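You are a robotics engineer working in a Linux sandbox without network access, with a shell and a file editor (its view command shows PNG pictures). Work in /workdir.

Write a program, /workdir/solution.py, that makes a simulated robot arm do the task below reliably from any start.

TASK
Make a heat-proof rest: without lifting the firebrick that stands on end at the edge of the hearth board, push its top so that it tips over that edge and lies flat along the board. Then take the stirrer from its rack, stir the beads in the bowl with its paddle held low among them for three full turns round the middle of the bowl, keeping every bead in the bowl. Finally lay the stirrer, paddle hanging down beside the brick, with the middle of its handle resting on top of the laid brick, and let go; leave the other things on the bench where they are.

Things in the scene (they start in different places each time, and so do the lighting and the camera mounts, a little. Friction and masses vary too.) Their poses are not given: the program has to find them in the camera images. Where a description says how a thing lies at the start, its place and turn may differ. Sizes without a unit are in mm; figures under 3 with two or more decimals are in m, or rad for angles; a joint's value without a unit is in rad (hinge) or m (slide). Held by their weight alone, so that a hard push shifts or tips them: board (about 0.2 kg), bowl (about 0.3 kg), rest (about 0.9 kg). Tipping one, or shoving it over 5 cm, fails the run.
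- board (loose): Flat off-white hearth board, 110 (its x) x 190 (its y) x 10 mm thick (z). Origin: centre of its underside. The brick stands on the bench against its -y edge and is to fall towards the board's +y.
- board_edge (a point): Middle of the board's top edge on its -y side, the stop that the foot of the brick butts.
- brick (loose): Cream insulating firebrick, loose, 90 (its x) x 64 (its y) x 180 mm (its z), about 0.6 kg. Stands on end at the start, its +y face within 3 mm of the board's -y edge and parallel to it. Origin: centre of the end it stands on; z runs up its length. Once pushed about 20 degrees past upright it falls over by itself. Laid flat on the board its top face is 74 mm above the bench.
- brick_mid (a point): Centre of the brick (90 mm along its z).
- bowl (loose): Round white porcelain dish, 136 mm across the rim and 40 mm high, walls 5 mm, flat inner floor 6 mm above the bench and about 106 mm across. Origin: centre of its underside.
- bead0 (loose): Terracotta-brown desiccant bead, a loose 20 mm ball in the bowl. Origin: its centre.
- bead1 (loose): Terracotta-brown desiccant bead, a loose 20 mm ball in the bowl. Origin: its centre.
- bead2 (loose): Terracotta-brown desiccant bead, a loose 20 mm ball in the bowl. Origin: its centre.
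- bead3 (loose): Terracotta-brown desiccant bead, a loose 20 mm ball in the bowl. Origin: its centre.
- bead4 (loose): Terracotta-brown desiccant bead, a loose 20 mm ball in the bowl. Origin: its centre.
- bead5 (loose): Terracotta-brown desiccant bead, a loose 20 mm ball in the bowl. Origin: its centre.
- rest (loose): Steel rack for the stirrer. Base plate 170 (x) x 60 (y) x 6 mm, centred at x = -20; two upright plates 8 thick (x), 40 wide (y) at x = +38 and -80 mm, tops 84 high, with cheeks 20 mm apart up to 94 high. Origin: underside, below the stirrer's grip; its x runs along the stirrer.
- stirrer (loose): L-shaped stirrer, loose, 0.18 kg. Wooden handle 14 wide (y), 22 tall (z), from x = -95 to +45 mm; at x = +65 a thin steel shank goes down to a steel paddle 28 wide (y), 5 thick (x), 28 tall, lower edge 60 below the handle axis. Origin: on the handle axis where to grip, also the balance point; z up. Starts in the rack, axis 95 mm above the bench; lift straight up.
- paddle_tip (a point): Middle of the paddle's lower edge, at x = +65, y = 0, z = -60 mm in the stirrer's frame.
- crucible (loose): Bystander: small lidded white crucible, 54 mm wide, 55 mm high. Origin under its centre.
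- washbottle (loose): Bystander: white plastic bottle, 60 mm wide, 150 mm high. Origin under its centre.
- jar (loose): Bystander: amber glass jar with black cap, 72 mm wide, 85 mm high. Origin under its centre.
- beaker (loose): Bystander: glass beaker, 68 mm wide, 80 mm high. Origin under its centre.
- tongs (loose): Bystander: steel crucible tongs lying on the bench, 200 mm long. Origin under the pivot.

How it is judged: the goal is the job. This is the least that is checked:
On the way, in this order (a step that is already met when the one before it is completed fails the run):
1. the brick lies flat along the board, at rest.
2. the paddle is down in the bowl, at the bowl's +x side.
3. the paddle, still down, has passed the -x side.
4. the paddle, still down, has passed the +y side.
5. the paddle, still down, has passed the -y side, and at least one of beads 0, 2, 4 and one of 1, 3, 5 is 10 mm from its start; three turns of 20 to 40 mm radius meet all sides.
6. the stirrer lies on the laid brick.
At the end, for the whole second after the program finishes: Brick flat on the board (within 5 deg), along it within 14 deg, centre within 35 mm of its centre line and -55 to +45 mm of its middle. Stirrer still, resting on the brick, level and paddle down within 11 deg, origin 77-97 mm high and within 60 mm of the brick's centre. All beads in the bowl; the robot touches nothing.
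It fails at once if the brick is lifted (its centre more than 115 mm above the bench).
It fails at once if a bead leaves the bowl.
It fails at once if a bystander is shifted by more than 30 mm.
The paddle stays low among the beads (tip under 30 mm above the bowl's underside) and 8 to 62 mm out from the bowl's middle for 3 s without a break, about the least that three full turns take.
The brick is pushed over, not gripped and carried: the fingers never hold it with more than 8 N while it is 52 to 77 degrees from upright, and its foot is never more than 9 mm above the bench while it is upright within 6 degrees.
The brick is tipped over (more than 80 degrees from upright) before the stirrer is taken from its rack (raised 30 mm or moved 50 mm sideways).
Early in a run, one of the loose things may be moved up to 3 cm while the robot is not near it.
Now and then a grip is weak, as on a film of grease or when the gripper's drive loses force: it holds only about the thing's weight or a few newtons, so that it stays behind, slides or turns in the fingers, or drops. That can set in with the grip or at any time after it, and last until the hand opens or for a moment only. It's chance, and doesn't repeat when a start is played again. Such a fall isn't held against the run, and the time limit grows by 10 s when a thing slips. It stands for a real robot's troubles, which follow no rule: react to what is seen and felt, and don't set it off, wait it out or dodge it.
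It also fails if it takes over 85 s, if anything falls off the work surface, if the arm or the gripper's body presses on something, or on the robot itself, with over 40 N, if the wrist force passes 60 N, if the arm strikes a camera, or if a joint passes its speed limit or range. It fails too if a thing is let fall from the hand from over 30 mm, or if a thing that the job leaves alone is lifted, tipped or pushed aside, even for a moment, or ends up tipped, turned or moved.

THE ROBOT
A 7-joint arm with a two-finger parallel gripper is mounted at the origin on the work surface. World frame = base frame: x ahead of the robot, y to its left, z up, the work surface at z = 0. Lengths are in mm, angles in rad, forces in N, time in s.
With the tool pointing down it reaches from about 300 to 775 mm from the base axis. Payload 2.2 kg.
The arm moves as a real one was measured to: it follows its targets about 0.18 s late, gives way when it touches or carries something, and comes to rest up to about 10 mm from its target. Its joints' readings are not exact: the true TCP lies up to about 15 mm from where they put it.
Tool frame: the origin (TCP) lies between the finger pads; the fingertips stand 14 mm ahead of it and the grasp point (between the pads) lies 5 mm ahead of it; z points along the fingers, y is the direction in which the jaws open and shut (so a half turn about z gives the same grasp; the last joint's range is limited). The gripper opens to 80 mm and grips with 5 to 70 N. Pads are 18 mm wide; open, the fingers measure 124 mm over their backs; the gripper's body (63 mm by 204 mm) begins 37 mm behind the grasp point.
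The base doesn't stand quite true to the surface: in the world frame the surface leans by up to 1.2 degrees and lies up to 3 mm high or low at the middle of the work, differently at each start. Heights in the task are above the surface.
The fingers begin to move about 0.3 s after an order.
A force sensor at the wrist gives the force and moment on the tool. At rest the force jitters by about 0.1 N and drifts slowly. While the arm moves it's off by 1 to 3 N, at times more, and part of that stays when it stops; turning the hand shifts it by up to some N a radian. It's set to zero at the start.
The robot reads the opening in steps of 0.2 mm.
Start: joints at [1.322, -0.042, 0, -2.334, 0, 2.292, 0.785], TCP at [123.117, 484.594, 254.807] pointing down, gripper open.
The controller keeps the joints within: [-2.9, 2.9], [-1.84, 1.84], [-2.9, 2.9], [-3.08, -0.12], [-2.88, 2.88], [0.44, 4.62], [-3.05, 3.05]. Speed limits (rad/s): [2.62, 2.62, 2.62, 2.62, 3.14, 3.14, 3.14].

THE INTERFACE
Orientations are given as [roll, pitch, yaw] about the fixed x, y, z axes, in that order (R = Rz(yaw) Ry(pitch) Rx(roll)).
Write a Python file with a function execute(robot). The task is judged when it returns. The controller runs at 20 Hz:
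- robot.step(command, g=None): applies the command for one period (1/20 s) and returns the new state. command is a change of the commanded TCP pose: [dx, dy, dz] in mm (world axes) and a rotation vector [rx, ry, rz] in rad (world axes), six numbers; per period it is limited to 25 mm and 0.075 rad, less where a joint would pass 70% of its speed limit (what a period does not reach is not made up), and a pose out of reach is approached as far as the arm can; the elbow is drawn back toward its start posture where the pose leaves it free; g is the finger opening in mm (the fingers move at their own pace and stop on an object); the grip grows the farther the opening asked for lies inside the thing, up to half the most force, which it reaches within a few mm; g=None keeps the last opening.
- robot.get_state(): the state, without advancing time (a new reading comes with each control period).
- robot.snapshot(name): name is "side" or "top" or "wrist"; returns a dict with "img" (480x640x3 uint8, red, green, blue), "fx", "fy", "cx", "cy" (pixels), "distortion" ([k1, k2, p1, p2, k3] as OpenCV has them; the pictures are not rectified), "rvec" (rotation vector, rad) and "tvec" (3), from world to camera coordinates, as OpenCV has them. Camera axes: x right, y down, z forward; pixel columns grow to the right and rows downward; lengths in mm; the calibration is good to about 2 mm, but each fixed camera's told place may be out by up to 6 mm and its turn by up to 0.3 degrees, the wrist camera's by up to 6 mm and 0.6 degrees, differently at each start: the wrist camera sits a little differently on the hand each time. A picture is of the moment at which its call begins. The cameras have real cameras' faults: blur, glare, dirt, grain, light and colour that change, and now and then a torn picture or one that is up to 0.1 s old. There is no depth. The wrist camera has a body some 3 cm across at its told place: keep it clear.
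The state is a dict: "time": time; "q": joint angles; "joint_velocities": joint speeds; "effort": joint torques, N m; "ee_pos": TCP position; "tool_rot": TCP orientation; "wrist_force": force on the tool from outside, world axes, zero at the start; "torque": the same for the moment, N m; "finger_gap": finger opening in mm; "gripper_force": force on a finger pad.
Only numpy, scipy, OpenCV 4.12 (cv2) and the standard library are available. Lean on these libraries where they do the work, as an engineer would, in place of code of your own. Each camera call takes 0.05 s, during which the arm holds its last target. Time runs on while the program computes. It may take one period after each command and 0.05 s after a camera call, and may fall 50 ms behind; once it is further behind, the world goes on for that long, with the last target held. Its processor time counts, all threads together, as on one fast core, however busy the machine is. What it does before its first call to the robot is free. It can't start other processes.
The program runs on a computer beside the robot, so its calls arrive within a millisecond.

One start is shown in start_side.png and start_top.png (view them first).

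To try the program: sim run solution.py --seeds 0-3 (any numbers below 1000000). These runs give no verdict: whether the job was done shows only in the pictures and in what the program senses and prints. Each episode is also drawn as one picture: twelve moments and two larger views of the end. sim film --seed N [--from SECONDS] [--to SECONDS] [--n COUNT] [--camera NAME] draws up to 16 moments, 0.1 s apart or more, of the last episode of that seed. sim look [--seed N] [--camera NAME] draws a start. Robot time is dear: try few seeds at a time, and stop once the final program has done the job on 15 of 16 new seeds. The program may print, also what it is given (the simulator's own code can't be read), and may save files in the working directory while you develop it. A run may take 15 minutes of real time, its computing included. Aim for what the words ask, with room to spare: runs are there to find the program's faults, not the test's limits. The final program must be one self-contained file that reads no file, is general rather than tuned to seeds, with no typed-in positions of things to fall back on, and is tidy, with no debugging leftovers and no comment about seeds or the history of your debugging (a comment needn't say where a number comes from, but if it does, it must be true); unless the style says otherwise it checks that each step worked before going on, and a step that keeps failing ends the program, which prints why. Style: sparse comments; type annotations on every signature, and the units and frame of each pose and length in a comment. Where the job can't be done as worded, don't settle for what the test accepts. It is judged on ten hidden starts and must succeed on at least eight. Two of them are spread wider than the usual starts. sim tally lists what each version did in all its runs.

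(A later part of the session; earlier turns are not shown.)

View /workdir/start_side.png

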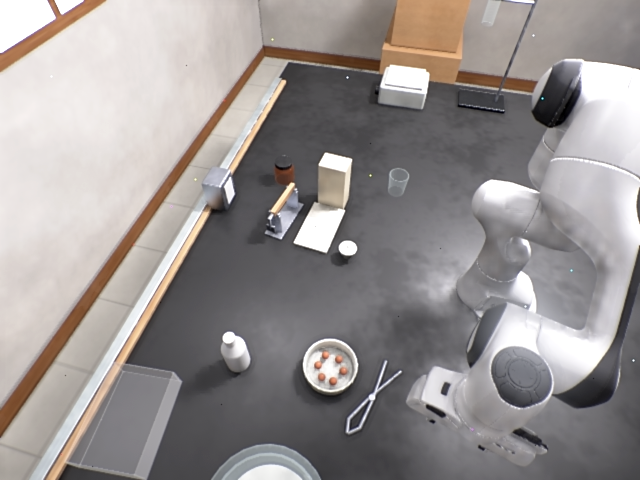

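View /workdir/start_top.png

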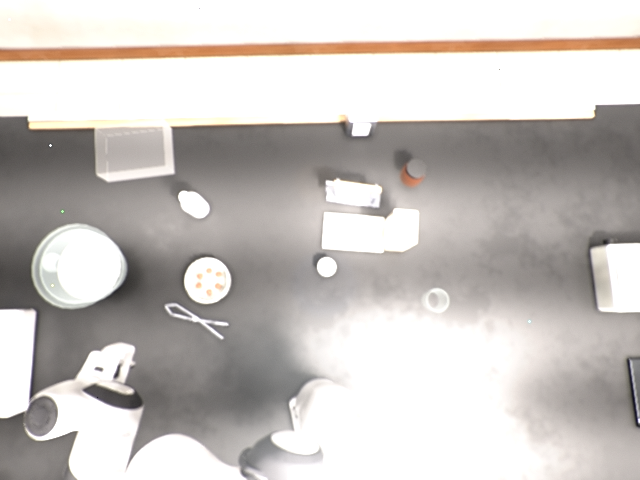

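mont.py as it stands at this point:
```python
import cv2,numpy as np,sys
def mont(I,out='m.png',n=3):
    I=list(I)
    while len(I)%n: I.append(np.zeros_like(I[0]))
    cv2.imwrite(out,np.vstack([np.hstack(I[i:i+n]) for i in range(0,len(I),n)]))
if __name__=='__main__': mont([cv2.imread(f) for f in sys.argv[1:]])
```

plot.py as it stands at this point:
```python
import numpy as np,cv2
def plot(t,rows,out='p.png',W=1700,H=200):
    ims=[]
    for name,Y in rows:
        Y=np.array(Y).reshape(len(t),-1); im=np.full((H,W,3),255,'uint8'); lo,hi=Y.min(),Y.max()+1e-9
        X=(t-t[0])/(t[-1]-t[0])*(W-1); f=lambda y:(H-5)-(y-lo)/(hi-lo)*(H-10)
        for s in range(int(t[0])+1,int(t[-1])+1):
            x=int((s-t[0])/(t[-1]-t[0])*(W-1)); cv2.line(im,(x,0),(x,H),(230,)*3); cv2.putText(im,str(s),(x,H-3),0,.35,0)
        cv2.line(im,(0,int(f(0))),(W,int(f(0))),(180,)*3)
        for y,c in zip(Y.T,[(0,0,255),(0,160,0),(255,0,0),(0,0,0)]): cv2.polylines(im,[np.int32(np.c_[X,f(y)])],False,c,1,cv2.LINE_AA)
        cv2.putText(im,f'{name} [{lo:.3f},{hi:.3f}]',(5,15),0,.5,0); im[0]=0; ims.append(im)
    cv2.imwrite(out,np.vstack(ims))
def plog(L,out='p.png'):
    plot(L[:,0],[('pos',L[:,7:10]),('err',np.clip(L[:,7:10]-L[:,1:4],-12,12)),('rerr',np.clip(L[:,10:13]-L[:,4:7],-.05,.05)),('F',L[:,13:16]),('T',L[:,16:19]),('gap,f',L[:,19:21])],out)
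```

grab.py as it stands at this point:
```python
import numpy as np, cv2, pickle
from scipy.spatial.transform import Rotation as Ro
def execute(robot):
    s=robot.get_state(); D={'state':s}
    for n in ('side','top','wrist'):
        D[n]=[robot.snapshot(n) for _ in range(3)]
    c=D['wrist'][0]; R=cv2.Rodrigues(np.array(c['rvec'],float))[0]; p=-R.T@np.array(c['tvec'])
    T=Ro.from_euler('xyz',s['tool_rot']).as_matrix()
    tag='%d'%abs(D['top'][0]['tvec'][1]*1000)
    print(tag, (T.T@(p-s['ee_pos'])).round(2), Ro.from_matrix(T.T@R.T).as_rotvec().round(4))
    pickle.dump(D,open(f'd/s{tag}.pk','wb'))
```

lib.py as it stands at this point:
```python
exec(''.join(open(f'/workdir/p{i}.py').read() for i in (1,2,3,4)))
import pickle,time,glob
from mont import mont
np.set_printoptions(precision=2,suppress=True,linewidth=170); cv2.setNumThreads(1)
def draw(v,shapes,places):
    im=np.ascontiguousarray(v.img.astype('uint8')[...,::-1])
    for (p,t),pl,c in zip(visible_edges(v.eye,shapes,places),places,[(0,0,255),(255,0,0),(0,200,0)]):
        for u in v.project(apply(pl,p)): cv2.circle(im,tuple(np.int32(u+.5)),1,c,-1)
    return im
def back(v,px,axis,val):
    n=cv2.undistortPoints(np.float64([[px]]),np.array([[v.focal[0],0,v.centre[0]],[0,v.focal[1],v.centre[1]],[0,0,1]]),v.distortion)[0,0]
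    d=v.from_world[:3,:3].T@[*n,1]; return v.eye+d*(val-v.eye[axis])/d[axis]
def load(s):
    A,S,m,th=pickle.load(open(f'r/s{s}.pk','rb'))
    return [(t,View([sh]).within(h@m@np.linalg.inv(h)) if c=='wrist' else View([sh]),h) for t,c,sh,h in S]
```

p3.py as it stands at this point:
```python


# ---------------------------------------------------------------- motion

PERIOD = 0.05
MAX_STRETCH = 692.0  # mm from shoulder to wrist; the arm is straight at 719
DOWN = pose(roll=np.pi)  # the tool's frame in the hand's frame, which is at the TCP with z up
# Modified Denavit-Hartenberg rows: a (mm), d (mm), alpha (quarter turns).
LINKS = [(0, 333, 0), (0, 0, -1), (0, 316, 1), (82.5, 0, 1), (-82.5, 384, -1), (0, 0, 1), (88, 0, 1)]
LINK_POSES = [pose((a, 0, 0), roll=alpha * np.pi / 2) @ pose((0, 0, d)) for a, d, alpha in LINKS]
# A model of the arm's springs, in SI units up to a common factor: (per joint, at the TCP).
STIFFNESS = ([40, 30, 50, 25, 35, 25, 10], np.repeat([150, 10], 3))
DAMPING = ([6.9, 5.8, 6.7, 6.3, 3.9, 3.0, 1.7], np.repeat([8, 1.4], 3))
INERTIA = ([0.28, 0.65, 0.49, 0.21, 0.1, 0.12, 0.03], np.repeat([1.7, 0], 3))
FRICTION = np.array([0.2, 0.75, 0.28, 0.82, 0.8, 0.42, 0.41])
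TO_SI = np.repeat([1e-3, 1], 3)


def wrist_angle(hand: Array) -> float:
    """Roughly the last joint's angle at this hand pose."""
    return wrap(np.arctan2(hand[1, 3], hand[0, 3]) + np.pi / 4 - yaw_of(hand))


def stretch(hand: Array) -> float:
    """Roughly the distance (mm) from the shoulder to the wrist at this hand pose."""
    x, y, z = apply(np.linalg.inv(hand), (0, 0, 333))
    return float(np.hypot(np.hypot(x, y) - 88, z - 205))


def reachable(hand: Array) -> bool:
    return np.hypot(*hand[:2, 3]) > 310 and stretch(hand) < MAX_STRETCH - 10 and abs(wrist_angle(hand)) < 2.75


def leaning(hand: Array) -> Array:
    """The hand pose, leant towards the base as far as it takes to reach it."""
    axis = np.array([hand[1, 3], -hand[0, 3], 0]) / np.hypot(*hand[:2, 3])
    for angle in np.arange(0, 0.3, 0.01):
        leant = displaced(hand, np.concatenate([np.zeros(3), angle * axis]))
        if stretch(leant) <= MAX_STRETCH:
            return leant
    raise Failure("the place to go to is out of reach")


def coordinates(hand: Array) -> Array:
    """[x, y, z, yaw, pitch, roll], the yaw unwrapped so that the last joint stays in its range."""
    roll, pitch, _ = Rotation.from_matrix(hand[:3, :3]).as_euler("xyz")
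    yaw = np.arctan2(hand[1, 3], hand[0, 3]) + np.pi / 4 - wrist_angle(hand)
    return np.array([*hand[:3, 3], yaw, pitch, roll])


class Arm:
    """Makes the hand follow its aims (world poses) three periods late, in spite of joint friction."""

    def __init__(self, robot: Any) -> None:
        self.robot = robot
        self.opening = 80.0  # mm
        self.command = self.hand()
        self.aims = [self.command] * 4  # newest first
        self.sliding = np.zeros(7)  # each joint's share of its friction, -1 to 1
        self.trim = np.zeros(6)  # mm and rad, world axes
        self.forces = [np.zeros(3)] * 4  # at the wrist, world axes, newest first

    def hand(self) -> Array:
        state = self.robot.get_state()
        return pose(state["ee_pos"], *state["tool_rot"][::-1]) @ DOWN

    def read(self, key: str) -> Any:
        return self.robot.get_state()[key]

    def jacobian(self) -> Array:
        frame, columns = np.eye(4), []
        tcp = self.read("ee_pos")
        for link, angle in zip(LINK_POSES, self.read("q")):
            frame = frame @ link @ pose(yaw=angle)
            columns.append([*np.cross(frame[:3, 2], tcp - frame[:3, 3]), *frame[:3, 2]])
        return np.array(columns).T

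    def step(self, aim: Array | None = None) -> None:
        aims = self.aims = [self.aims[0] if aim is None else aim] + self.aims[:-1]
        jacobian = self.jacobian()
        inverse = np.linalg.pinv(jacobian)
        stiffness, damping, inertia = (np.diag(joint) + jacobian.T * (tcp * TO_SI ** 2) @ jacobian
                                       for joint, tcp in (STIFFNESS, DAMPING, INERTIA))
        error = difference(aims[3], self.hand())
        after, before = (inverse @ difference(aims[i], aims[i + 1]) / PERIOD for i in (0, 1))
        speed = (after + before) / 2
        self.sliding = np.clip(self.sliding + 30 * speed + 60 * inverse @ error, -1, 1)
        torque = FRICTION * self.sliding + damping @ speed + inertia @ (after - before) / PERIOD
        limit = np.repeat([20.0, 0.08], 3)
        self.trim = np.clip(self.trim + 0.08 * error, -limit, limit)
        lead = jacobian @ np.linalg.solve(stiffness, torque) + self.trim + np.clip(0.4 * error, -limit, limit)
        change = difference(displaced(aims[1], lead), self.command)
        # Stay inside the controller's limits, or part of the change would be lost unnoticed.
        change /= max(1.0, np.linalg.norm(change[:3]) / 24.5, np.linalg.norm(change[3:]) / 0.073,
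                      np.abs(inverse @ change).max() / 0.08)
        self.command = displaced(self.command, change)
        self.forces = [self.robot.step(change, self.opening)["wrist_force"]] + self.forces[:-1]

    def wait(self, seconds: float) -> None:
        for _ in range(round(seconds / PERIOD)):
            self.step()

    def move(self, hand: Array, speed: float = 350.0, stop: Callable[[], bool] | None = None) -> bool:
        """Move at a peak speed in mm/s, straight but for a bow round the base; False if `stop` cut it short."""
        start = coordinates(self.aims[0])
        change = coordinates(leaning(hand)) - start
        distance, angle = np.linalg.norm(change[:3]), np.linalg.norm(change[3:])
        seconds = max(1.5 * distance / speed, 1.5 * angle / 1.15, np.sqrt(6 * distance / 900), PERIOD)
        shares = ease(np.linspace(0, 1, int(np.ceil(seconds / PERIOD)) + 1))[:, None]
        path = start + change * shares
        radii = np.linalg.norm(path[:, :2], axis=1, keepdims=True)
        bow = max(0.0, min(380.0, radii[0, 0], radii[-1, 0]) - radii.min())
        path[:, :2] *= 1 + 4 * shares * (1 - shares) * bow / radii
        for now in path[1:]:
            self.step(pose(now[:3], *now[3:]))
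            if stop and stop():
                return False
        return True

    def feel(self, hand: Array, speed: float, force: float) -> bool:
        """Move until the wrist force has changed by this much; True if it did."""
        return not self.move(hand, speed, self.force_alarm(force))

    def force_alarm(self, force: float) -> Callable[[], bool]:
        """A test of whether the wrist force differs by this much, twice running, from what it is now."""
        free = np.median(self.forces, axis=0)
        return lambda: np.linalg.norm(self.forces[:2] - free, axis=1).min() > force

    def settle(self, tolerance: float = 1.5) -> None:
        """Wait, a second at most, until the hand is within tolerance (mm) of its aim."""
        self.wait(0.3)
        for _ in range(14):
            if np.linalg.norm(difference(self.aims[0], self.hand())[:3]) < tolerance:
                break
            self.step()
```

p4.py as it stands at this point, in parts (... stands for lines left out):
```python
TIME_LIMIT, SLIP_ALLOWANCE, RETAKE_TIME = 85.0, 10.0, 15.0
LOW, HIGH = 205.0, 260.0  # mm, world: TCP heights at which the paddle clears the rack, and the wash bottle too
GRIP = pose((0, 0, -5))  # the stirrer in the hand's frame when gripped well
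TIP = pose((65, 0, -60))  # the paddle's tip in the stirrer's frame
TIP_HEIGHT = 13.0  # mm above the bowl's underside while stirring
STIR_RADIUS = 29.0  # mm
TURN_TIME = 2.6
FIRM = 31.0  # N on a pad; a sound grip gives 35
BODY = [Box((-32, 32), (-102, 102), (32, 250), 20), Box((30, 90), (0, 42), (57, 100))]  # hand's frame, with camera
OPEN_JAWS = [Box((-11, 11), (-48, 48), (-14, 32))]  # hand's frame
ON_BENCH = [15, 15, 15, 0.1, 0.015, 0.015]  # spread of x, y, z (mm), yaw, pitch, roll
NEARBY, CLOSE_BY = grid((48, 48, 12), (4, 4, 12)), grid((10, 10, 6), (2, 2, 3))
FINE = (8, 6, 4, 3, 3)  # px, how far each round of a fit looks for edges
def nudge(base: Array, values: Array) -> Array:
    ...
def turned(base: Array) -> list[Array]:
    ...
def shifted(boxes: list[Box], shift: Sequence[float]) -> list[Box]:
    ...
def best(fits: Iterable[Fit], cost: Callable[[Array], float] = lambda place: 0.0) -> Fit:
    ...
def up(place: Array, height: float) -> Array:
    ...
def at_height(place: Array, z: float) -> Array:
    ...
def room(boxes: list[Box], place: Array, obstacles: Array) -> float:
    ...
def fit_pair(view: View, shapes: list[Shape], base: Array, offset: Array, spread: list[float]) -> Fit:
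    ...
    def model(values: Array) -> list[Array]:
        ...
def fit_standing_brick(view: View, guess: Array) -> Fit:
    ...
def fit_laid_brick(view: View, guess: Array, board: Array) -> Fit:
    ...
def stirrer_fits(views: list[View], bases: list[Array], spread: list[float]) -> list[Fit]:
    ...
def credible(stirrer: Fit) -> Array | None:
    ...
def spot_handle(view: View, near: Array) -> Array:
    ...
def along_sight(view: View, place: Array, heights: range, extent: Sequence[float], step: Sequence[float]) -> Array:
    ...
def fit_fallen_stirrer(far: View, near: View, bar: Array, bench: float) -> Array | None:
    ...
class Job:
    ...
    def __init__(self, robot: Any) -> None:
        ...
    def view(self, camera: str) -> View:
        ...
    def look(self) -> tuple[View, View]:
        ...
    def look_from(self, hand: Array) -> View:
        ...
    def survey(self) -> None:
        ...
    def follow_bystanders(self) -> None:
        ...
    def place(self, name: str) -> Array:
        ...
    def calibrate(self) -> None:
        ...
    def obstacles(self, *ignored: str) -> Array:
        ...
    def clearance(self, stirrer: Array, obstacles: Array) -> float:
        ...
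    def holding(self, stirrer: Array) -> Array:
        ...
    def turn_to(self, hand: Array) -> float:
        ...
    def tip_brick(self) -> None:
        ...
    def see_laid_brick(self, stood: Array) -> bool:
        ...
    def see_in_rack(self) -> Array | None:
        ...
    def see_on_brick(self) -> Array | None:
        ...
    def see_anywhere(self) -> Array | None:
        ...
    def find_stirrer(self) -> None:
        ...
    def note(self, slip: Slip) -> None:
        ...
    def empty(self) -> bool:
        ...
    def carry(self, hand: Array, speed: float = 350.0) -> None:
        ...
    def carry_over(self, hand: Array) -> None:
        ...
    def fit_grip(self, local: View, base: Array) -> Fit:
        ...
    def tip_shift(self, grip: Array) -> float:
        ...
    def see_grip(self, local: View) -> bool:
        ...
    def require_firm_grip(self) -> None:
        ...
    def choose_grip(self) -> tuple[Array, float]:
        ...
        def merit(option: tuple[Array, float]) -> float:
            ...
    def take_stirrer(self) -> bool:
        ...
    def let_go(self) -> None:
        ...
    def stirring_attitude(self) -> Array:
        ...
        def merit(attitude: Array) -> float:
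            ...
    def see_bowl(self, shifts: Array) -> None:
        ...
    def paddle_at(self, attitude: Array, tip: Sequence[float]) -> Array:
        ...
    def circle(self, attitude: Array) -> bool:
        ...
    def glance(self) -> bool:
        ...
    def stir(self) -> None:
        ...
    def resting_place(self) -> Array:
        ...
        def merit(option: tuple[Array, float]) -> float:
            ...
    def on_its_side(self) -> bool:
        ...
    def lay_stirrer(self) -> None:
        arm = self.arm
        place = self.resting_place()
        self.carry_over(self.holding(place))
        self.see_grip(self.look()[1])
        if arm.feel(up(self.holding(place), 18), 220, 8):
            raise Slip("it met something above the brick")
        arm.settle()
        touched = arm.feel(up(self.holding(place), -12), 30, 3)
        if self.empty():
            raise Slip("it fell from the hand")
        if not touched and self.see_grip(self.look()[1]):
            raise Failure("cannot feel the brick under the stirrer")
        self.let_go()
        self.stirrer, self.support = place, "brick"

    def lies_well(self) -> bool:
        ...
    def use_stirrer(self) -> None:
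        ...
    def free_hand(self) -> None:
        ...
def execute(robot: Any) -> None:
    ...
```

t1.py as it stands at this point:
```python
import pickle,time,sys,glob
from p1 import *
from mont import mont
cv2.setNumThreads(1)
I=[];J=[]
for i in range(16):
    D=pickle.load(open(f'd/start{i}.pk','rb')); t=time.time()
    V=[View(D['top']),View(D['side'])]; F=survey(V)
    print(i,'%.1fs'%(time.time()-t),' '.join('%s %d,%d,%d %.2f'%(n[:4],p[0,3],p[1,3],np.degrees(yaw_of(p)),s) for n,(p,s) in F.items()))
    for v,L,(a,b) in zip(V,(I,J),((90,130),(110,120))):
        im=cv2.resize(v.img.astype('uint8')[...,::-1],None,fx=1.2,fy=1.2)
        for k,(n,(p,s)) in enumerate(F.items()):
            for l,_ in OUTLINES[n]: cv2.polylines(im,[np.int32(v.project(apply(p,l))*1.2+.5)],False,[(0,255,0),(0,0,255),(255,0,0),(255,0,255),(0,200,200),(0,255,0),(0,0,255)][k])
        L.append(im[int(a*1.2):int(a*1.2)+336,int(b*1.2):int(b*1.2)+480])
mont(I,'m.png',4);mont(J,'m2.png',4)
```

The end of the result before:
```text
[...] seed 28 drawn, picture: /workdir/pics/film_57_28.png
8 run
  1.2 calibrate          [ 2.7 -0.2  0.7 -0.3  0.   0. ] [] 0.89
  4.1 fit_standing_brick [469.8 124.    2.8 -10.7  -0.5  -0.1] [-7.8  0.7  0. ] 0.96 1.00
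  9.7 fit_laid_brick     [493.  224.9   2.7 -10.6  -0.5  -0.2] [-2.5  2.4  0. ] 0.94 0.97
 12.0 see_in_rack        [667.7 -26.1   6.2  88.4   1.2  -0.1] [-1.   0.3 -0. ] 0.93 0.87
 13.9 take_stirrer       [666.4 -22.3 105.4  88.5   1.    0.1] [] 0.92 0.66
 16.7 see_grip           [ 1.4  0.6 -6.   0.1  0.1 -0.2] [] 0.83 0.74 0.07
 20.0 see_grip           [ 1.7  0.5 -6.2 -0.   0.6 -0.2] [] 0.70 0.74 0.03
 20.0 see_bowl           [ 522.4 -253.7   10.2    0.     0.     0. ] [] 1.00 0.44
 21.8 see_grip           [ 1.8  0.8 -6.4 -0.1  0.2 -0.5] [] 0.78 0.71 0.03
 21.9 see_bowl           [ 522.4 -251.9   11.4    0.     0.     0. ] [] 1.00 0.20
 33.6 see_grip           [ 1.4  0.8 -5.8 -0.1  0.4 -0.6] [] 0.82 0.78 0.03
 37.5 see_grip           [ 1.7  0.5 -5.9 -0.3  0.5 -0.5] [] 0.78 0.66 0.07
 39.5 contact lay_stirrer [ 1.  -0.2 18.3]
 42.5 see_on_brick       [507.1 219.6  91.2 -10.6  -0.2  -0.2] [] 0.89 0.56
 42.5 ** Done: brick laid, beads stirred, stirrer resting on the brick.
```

```bash
cd /workdir; cat > peaks.py <<'E'
import pickle,sys,numpy as np
for s in range(int(sys.argv[1]),int(sys.argv[2])+1):
    A=pickle.load(open(f'r/s{s}.pk','rb'))[0];F=np.linalg.norm(A[:,13:16],axis=1);k=np.where(F>4.8)[0]
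    print(s,[(round(float(A[g[0],0]),1),len(g),A[g[F[g].argmax()],13:16].round().tolist()) for g in np.split(k,np.where(np.diff(k)>3)[0]+1) if len(g)],[l[:30] for l in open(f'r/s{s}.txt') if 'contact' in l])
E
python3 peaks.py 21 28; python3 -c "
import cv2,pickle
from mont import mont
from plot import *
A=pickle.load(open('r/s24.pk','rb'))[0];plog(A[A[:,0]>14])
mont([cv2.imread(f'pics/film_57_{s}.png')[675:1075,:1100][:,140:] for s in range(21,29)],n=2)"
```

View /workdir/m.png

View /workdir/p.png

```text
21 [(39.6, 6, [-1.0, -3.0, 7.0]), (40.3, 1, [0.0, 3.0, 4.0])] [' 39.5 contact lay_stirrer [ 1.']
22 [(42.5, 13, [-2.0, 5.0, 9.0])] [' 42.4 contact lay_stirrer [ 1.']
23 [(37.6, 2, [-4.0, 3.0, -2.0]), (37.9, 77, [-11.0, -1.0, 16.0]), (42.4, 3, [-5.0, 2.0, -0.0]), (42.7, 8, [-5.0, 2.0, -0.0]), (43.3, 7, [-5.0, 3.0, -1.0]), (44.1, 1, [-4.0, 2.0, 0.0])] [' 41.5 contact lay_stirrer [ 0.']
24 [(41.0, 1, [-2.0, 3.0, 5.0]), (41.4, 3, [-2.0, 1.0, 6.0]), (41.8, 5, [-3.0, 6.0, 8.0])] [' 41.2 contact lay_stirrer [ 0.']
25 [(41.9, 1, [-2.0, 0.0, 5.0]), (42.4, 3, [-4.0, -2.0, 8.0])] [' 41.9 contact lay_stirrer [ 1.']
26 [] [' 40.9 contact lay_stirrer [ 0.']
27 [(41.4, 10, [-10.0, 6.0, 12.0])] [' 41.2 contact lay_stirrer [ 0.']
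28 [(49.2, 3, [-2.0, 1.0, 5.0]), (49.6, 1, [-7.0, -6.0, 8.0])] [' 49.0 contact lay_stirrer [ 0.']
```

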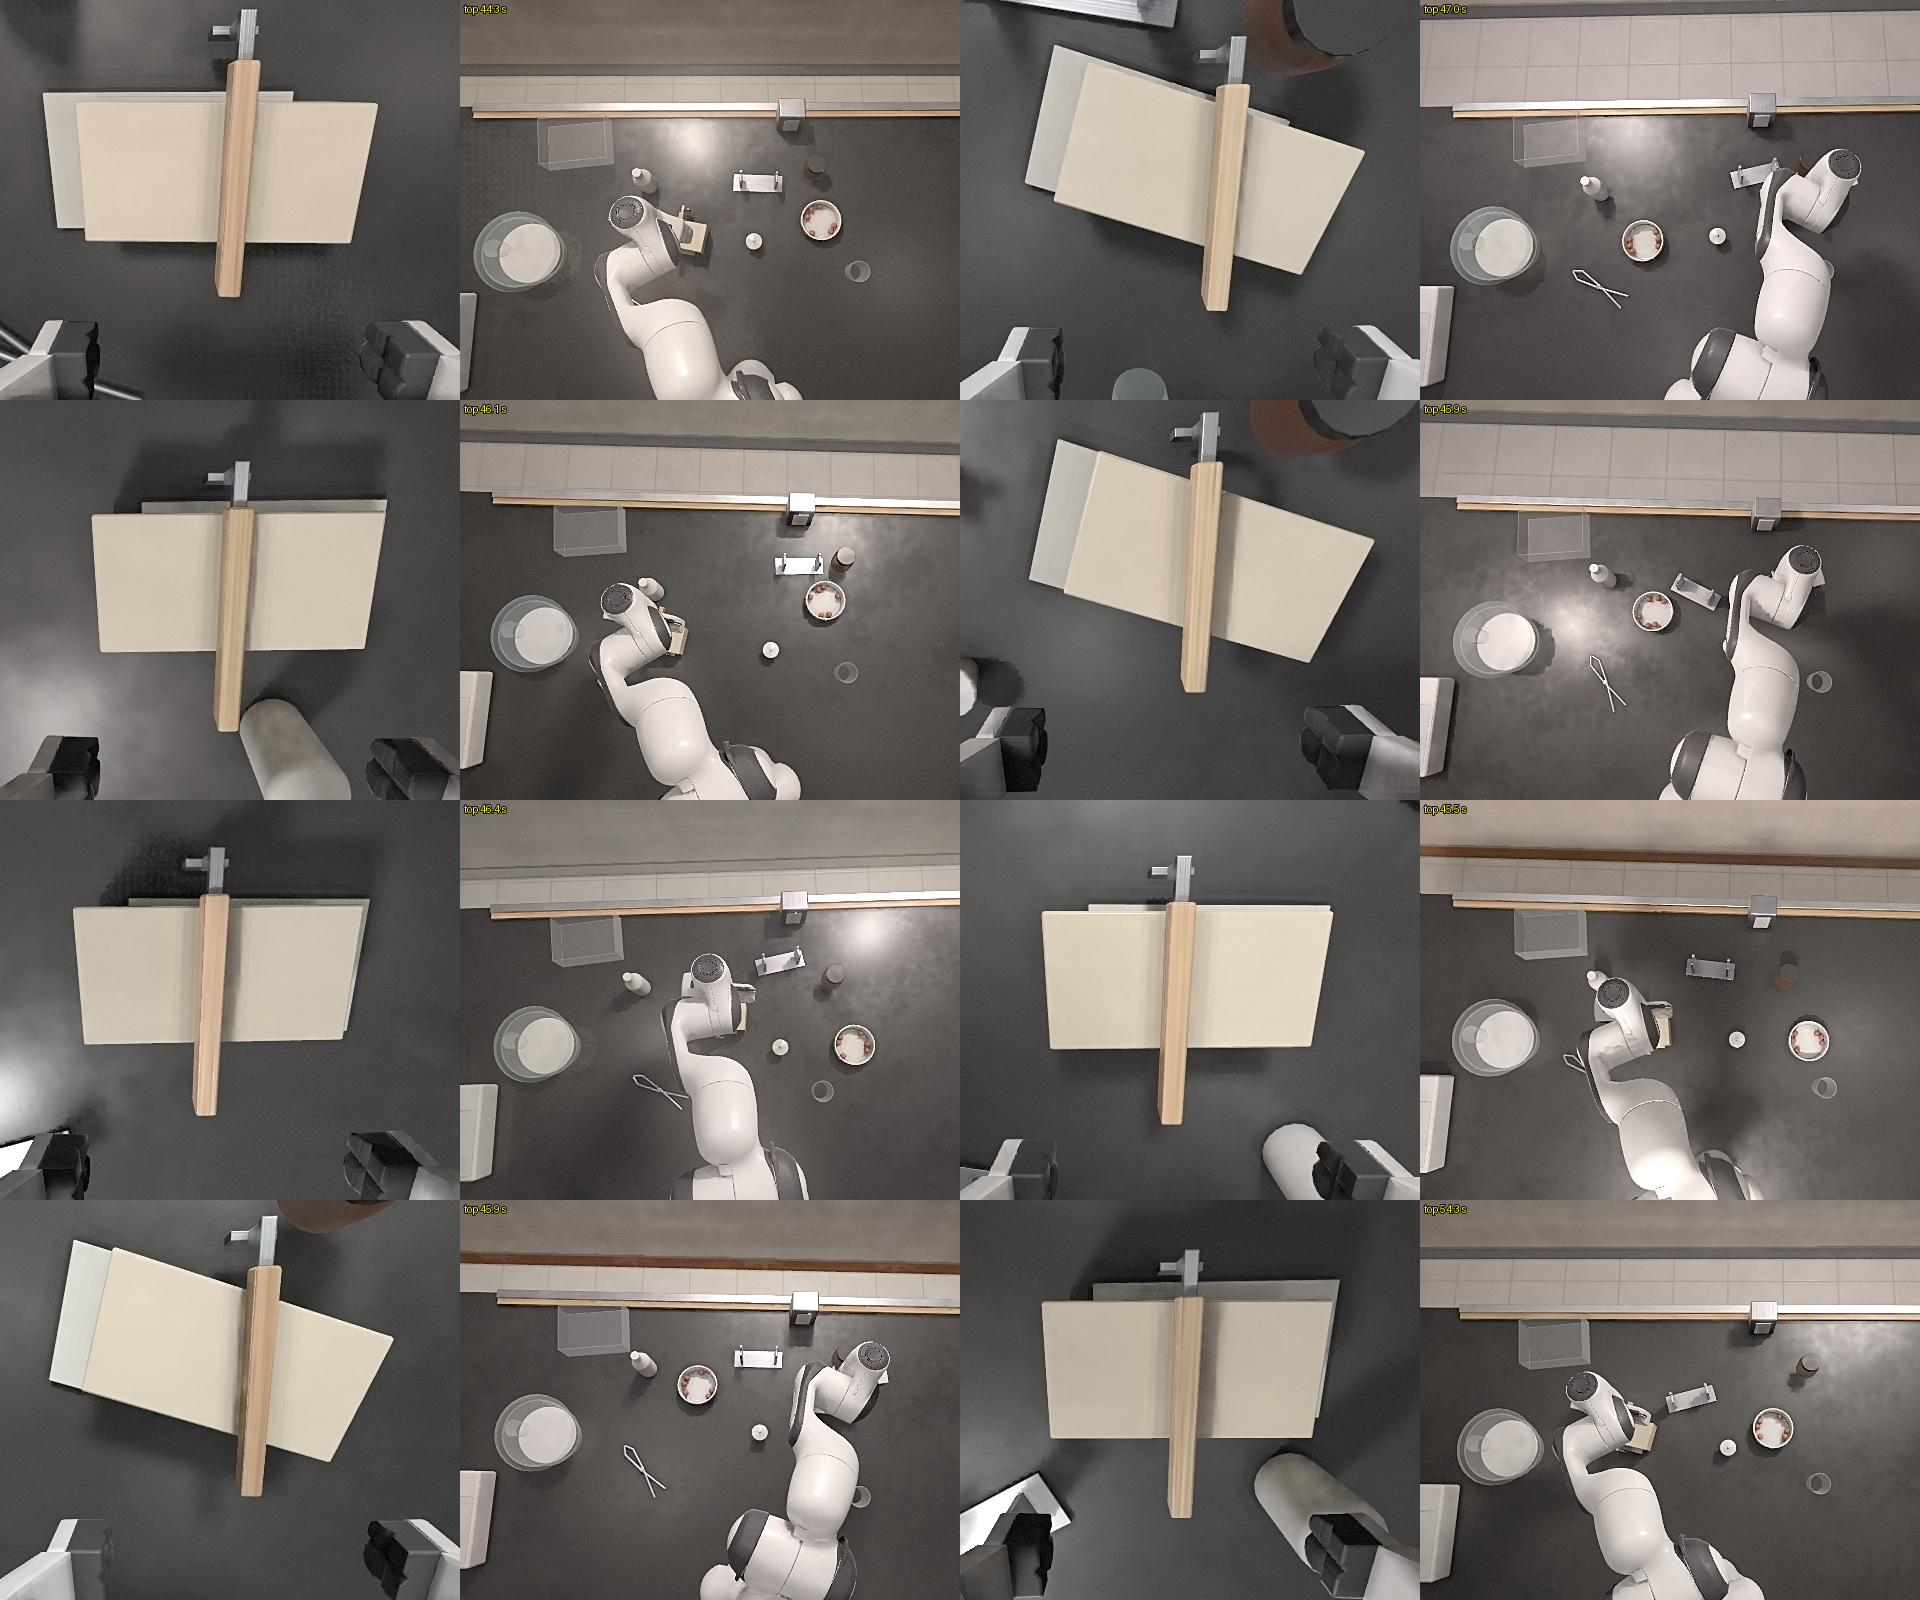

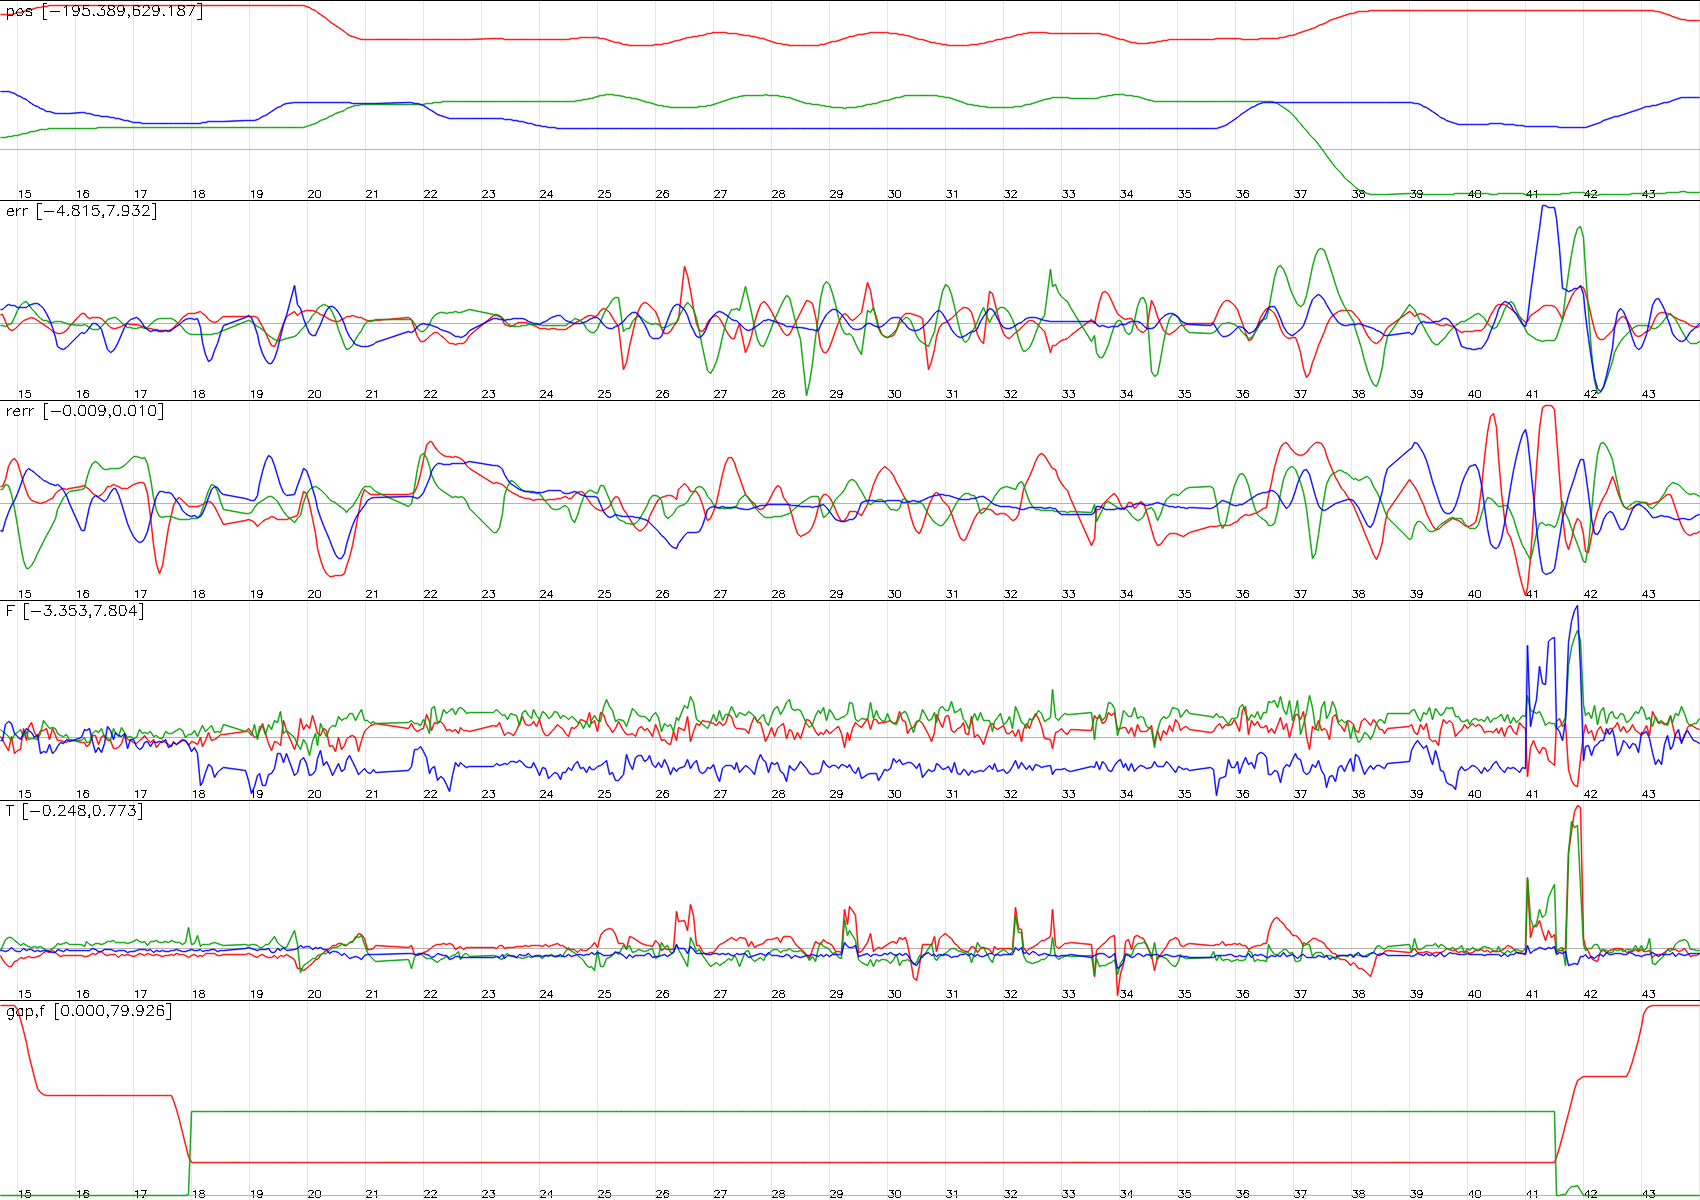

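```bash
cd /workdir; python3 - <<'E'
s=open('p3.py').read()
s=s.replace('''        """Move until the wrist force has changed by this much; True if it did."""
        return not self.move(hand, speed, self.force_alarm(force))
''','''        """Move until the wrist force has changed by this much, and stay there; True if it did."""
        trim = self.trim
        if self.move(hand, speed, self.force_alarm(force)):
            return False
        self.aims, self.trim, self.sliding = [self.hand()] * 4, trim, np.zeros(7)
        return True
''')
open('p3.py','w').write(s)
s=open('p4.py').read()
s=s.replace('''under the stirrer")
''','''under the stirrer")
        arm.move(up(arm.aims[0], 1))
''')
open('p4.py','w').write(s)
E
sim run grab.py --seeds 100-135 | grep -v -e peaks -e printed | paste - - > g.log; awk '/^seed/{gsub(":","",$2); system("mv d/s"$6".pk d/start"$2".pk")}' g.log
cat > t1.py <<'E'
from lib import *
I=[]
for i in range(100,136):
    D=pickle.load(open(f'd/start{i}.pk','rb'));s=D['state']
    V=[View(D['top']),View(D['side'])]; F,C=survey(V);views=[View(D['wrist']).within(pose(s['ee_pos'],*s['tool_rot'][::-1])@DOWN)]
    r=best(fit(views, [FINGERS], lambda v: [nudge(base, v)], [4, 4, 4, 0.007], (6, 4, 3)) for base in search(views, FINGERS, [pose()], grid((7, 7, 7.5), (1, 1, 1.5)), 2.5))
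    print(i,' '.join('%s %d,%d,%d %.2f'%(n[:2],p[0,3],p[1,3],np.degrees(yaw_of(p)),C[n]) for n,p in F.items()),r.places[0][:3,3].round(1),'%.2f'%r.scores[0])
    v=V[0];im=np.ascontiguousarray(v.img.astype('uint8')[...,::-1])
    for k,(n,p) in enumerate(F.items()):
        for l,_ in OUTLINES[n]: cv2.polylines(im,[np.int32(v.project(apply(p,l))+.5)],False,[(0,255,0),(0,0,255),(255,0,0),(255,0,255),(0,200,200),(0,255,0),(0,0,255)][k])
    I.append(im[115:345,150:490])
mont(I,'m.png',6)
E
python3 t1.py
```

View /workdir/m.png

```text
100 he 460,200,-12 0.78 bo 612,-176,0 0.76 ra 696,52,102 0.69 cr 632,396,0 0.62 wa 440,-24,0 0.40 ja 724,-268,0 0.38 be 324,-364,0 0.35 [-3.   0.5  0.1] 0.87
101 he 544,-156,0 0.83 bo 416,300,0 0.89 ra 628,148,114 0.66 cr 392,-12,0 0.89 wa 604,372,0 0.54 ja 676,-304,0 0.29 be 368,-344,0 0.32 [-1.5 -0.5  1.1] 0.86
102 he 428,296,-6 0.73 bo 548,-192,0 0.80 ra 708,-44,89 0.53 cr 424,-40,0 0.78 wa 640,388,0 0.50 ja 704,-272,0 0.31 be 292,-320,0 0.33 [ 2.9  0.9 -6. ] 0.74
103 he 428,-168,12 0.77 bo 388,248,0 0.87 ra 656,-100,72 0.55 cr 472,12,0 0.87 wa 612,344,0 0.61 ja 704,-268,0 0.35 be 284,-324,0 0.36 [-1.6 -2.8 -1. ] 0.85
104 he 448,204,-6 0.72 bo 464,-224,0 0.82 ra 664,-16,-89 0.53 cr 376,-40,0 0.64 wa 664,372,0 0.58 ja 684,-252,0 0.38 be 284,-308,0 0.25 [-2.   1.5  1. ] 0.87
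105 he 584,208,0 0.71 bo 496,-344,0 0.74 ra 564,-68,102 0.56 cr 380,16,0 0.85 wa 660,416,0 0.26 ja 648,-232,0 0.25 be 332,-396,0 0.24 [ 1.9 -5.3 -0.3] 0.90
106 he 588,-124,-6 0.77 bo 580,172,0 0.88 ra 704,16,96 0.57 cr 412,-24,0 0.89 wa 608,416,0 0.55 ja 700,-256,0 0.24 be 292,-348,0 0.32 [ 1.2 -1.1  0.9] 0.94
107 he 424,324,6 0.71 bo 420,-316,0 0.80 ra 612,84,78 0.65 cr 436,0,0 0.86 wa 624,408,0 0.60 ja 688,-288,0 0.42 be 300,-396,0 0.36 [ 0.3 -1.8 -3.4] 0.87
108 he 508,196,-6 0.82 bo 580,-208,0 0.84 ra 712,84,108 0.58 cr 424,-56,0 0.87 wa 644,376,0 0.44 ja 712,-264,0 0.31 be 344,-384,0 0.29 [-3.7  0.5 -3.8] 0.91
109 he 504,-312,-6 0.73 bo 444,332,0 0.69 ra 616,88,-66 0.55 cr 416,-24,0 0.79 wa 620,388,0 0.51 ja 632,-212,0 0.41 be 328,-324,0 0.30 [ 2.2 -5.3 -0. ] 0.70
110 he 444,-164,0 0.60 bo 512,112,0 0.45 ra 688,-128,78 0.34 cr 392,0,0 0.63 wa 652,332,0 0.42 ja 632,-292,0 0.24 be 288,-324,0 0.20 [-2.8 -0.1  1.6] 0.83
111 he 512,116,6 0.78 bo 524,-348,0 0.82 ra 700,56,96 0.58 cr 400,4,0 0.88 wa 604,356,0 0.58 ja 672,-280,0 0.34 be 316,-324,0 0.33 [-1.1 -1.1 -0.1] 0.82
112 he 564,136,-12 0.80 bo 584,-260,0 0.70 ra 712,20,102 0.55 cr 436,-48,0 0.84 wa 636,408,0 0.42 ja 704,-200,0 0.30 be 296,-368,0 0.29 [ 1.6 -3.4  0.2] 0.90
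113 he 460,184,6 0.78 bo 468,-308,0 0.84 ra 660,80,114 0.69 cr 436,-48,0 0.65 wa 624,392,0 0.58 ja 660,-272,0 0.40 be 308,-392,0 0.41 [ 6.  -0.1 -0.5] 0.88
114 he 492,-272,6 0.79 bo 416,240,0 0.82 ra 604,-68,102 0.74 cr 424,-32,0 0.88 wa 668,408,0 0.36 ja 688,-292,0 0.34 be 296,-376,0 0.31 [-1.5 -0.3 -3.9] 0.84
115 he 440,-240,12 0.81 bo 452,312,0 0.88 ra 580,36,119 0.68 cr 428,-68,0 0.76 wa 644,396,0 0.42 ja 688,-276,0 0.31 be 308,-312,0 0.34 [ 2.2  0.  -7.3] 0.92
116 he 408,348,12 0.72 bo 508,-304,0 0.76 ra 704,-204,-59 0.54 cr 444,-44,0 0.85 wa 592,368,0 0.58 ja 776,-344,0 0.31 be 356,-316,0 0.32 [ 5.2  3.  -2.3] 0.91
117 he 444,108,-6 0.81 bo 484,-172,0 0.71 ra 720,12,108 0.53 cr 300,-88,0 0.90 wa 604,400,0 0.52 ja 692,-212,0 0.34 be 276,-332,0 0.37 [ 2.6 -0.1 -6.1] 0.90
118 he 488,-264,-6 0.75 bo 484,240,0 0.83 ra 720,24,102 0.53 cr 432,-8,0 0.87 wa 608,360,0 0.58 ja 652,-256,0 0.43 be 304,-336,0 0.33 [ 1.7  2.1 -2.7] 0.73
119 he 628,208,-12 0.66 bo 420,-340,0 0.81 ra 688,-84,66 0.42 cr 416,-28,0 0.84 wa 620,396,0 0.54 ja 620,-288,0 0.45 be 284,-324,0 0.32 [-4.3 -1.4  2.4] 0.80
120 he 588,180,6 0.81 bo 560,-264,0 0.81 ra 704,-96,84 0.55 cr 440,-76,0 0.86 wa 624,412,0 0.57 ja 720,-284,0 0.31 be 336,-396,0 0.36 [ 1.1  2.8 -2.4] 0.69
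121 he 524,192,0 0.80 bo 388,-244,0 0.65 ra 612,-52,78 0.59 cr 396,-44,0 0.84 wa 664,408,0 0.45 ja 640,-272,0 0.24 be 332,-392,0 0.22 [ 4.3 -3.6  0.9] 0.88
122 he 596,184,-6 0.79 bo 544,-216,0 0.80 ra 684,-24,78 0.54 cr 424,-28,0 0.90 wa 632,344,0 0.39 ja 704,-252,0 0.33 be 348,-316,0 0.29 [-1.5 -1.1 -4.2] 0.91
123 he 504,-92,-6 0.78 bo 500,200,0 0.78 ra 708,-72,96 0.57 cr 400,-48,0 0.85 wa 620,324,0 0.37 ja 628,-256,0 0.25 be 304,-356,0 0.30 [-0.2  0.5  1.2] 0.96
124 he 612,-128,6 0.68 bo 488,192,0 0.64 ra 624,124,102 0.40 cr 476,-36,0 0.75 wa 644,356,0 0.48 ja 732,-380,0 0.22 be 308,-344,0 0.16 [-3.1 -0.5 -2.5] 0.83
125 he 444,208,-12 0.77 bo 544,-184,0 0.84 ra 628,-12,96 0.73 cr 612,364,0 0.54 wa 432,-36,0 0.36 ja 688,-224,0 0.36 be 260,-308,0 0.28 [ 1.3 -2.4 -0.4] 0.90
126 he 440,172,12 0.84 bo 356,-352,0 0.82 ra 624,40,89 0.54 cr 392,-52,0 0.90 wa 608,352,0 0.41 ja 696,-256,0 0.34 be 440,-232,0 0.32 [-0.6  2.2 -1. ] 0.98
127 he 500,88,12 0.78 bo 480,-192,0 0.69 ra 688,-24,102 0.63 cr 424,-60,0 0.78 wa 584,396,0 0.42 ja 704,-268,0 0.25 be 312,-356,0 0.33 [-1.5  1.2 -3.7] 0.93
128 he 576,-156,0 0.79 bo 580,168,0 0.89 ra 676,4,114 0.73 cr 368,4,0 0.88 wa 580,380,0 0.61 ja 688,-276,0 0.35 be 320,-336,0 0.36 [ 4.6 -3.4 -0.8] 0.80
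129 he 424,-128,12 0.79 bo 432,228,0 0.86 ra 608,-56,108 0.68 cr 404,20,0 0.72 wa 592,348,0 0.54 ja 640,-224,0 0.32 be 308,-360,0 0.34 [-1.3  2.1 -3.1] 0.76
130 he 432,-232,-6 0.77 bo 580,80,0 0.83 ra 712,24,102 0.61 cr 400,-36,0 0.89 wa 604,376,0 0.52 ja 680,-264,0 0.39 be 260,-404,0 0.31 [-1.9 -5.1 -1.4] 0.86
131 he 568,192,-6 0.70 bo 524,-84,0 0.70 ra 700,120,108 0.52 cr 396,-20,0 0.88 wa 652,340,0 0.57 ja 668,-252,0 0.43 be 288,-324,0 0.42 [ 2.8  2.1 -2.7] 0.81
132 he 536,-284,12 0.80 bo 560,312,0 0.79 ra 708,-56,102 0.62 cr 472,12,0 0.88 wa 668,400,0 0.52 ja 660,-232,0 0.41 be 312,-356,0 0.33 [ 1.2 -2.5  0.3] 0.81
133 he 588,320,0 0.72 bo 408,-228,0 0.77 ra 616,-28,119 0.65 cr 432,-8,0 0.88 wa 756,368,0 0.53 ja 680,-280,0 0.35 be 300,-316,0 0.27 [4.3 0.  1.1] 0.83
134 he 592,-212,6 0.80 bo 556,252,0 0.86 ra 636,64,-89 0.63 cr 432,-16,0 0.81 wa 616,372,0 0.55 ja 724,-240,0 0.24 be 356,-324,0 0.23 [ 3.5  3.9 -3.8] 0.89
135 he 572,280,12 0.71 bo 560,-208,0 0.72 ra 688,-52,108 0.65 cr 404,-24,0 0.83 wa 664,392,0 0.59 ja 692,-276,0 0.42 be 348,-324,0 0.30 [-0.8  1.7 -6.3] 0.68
```

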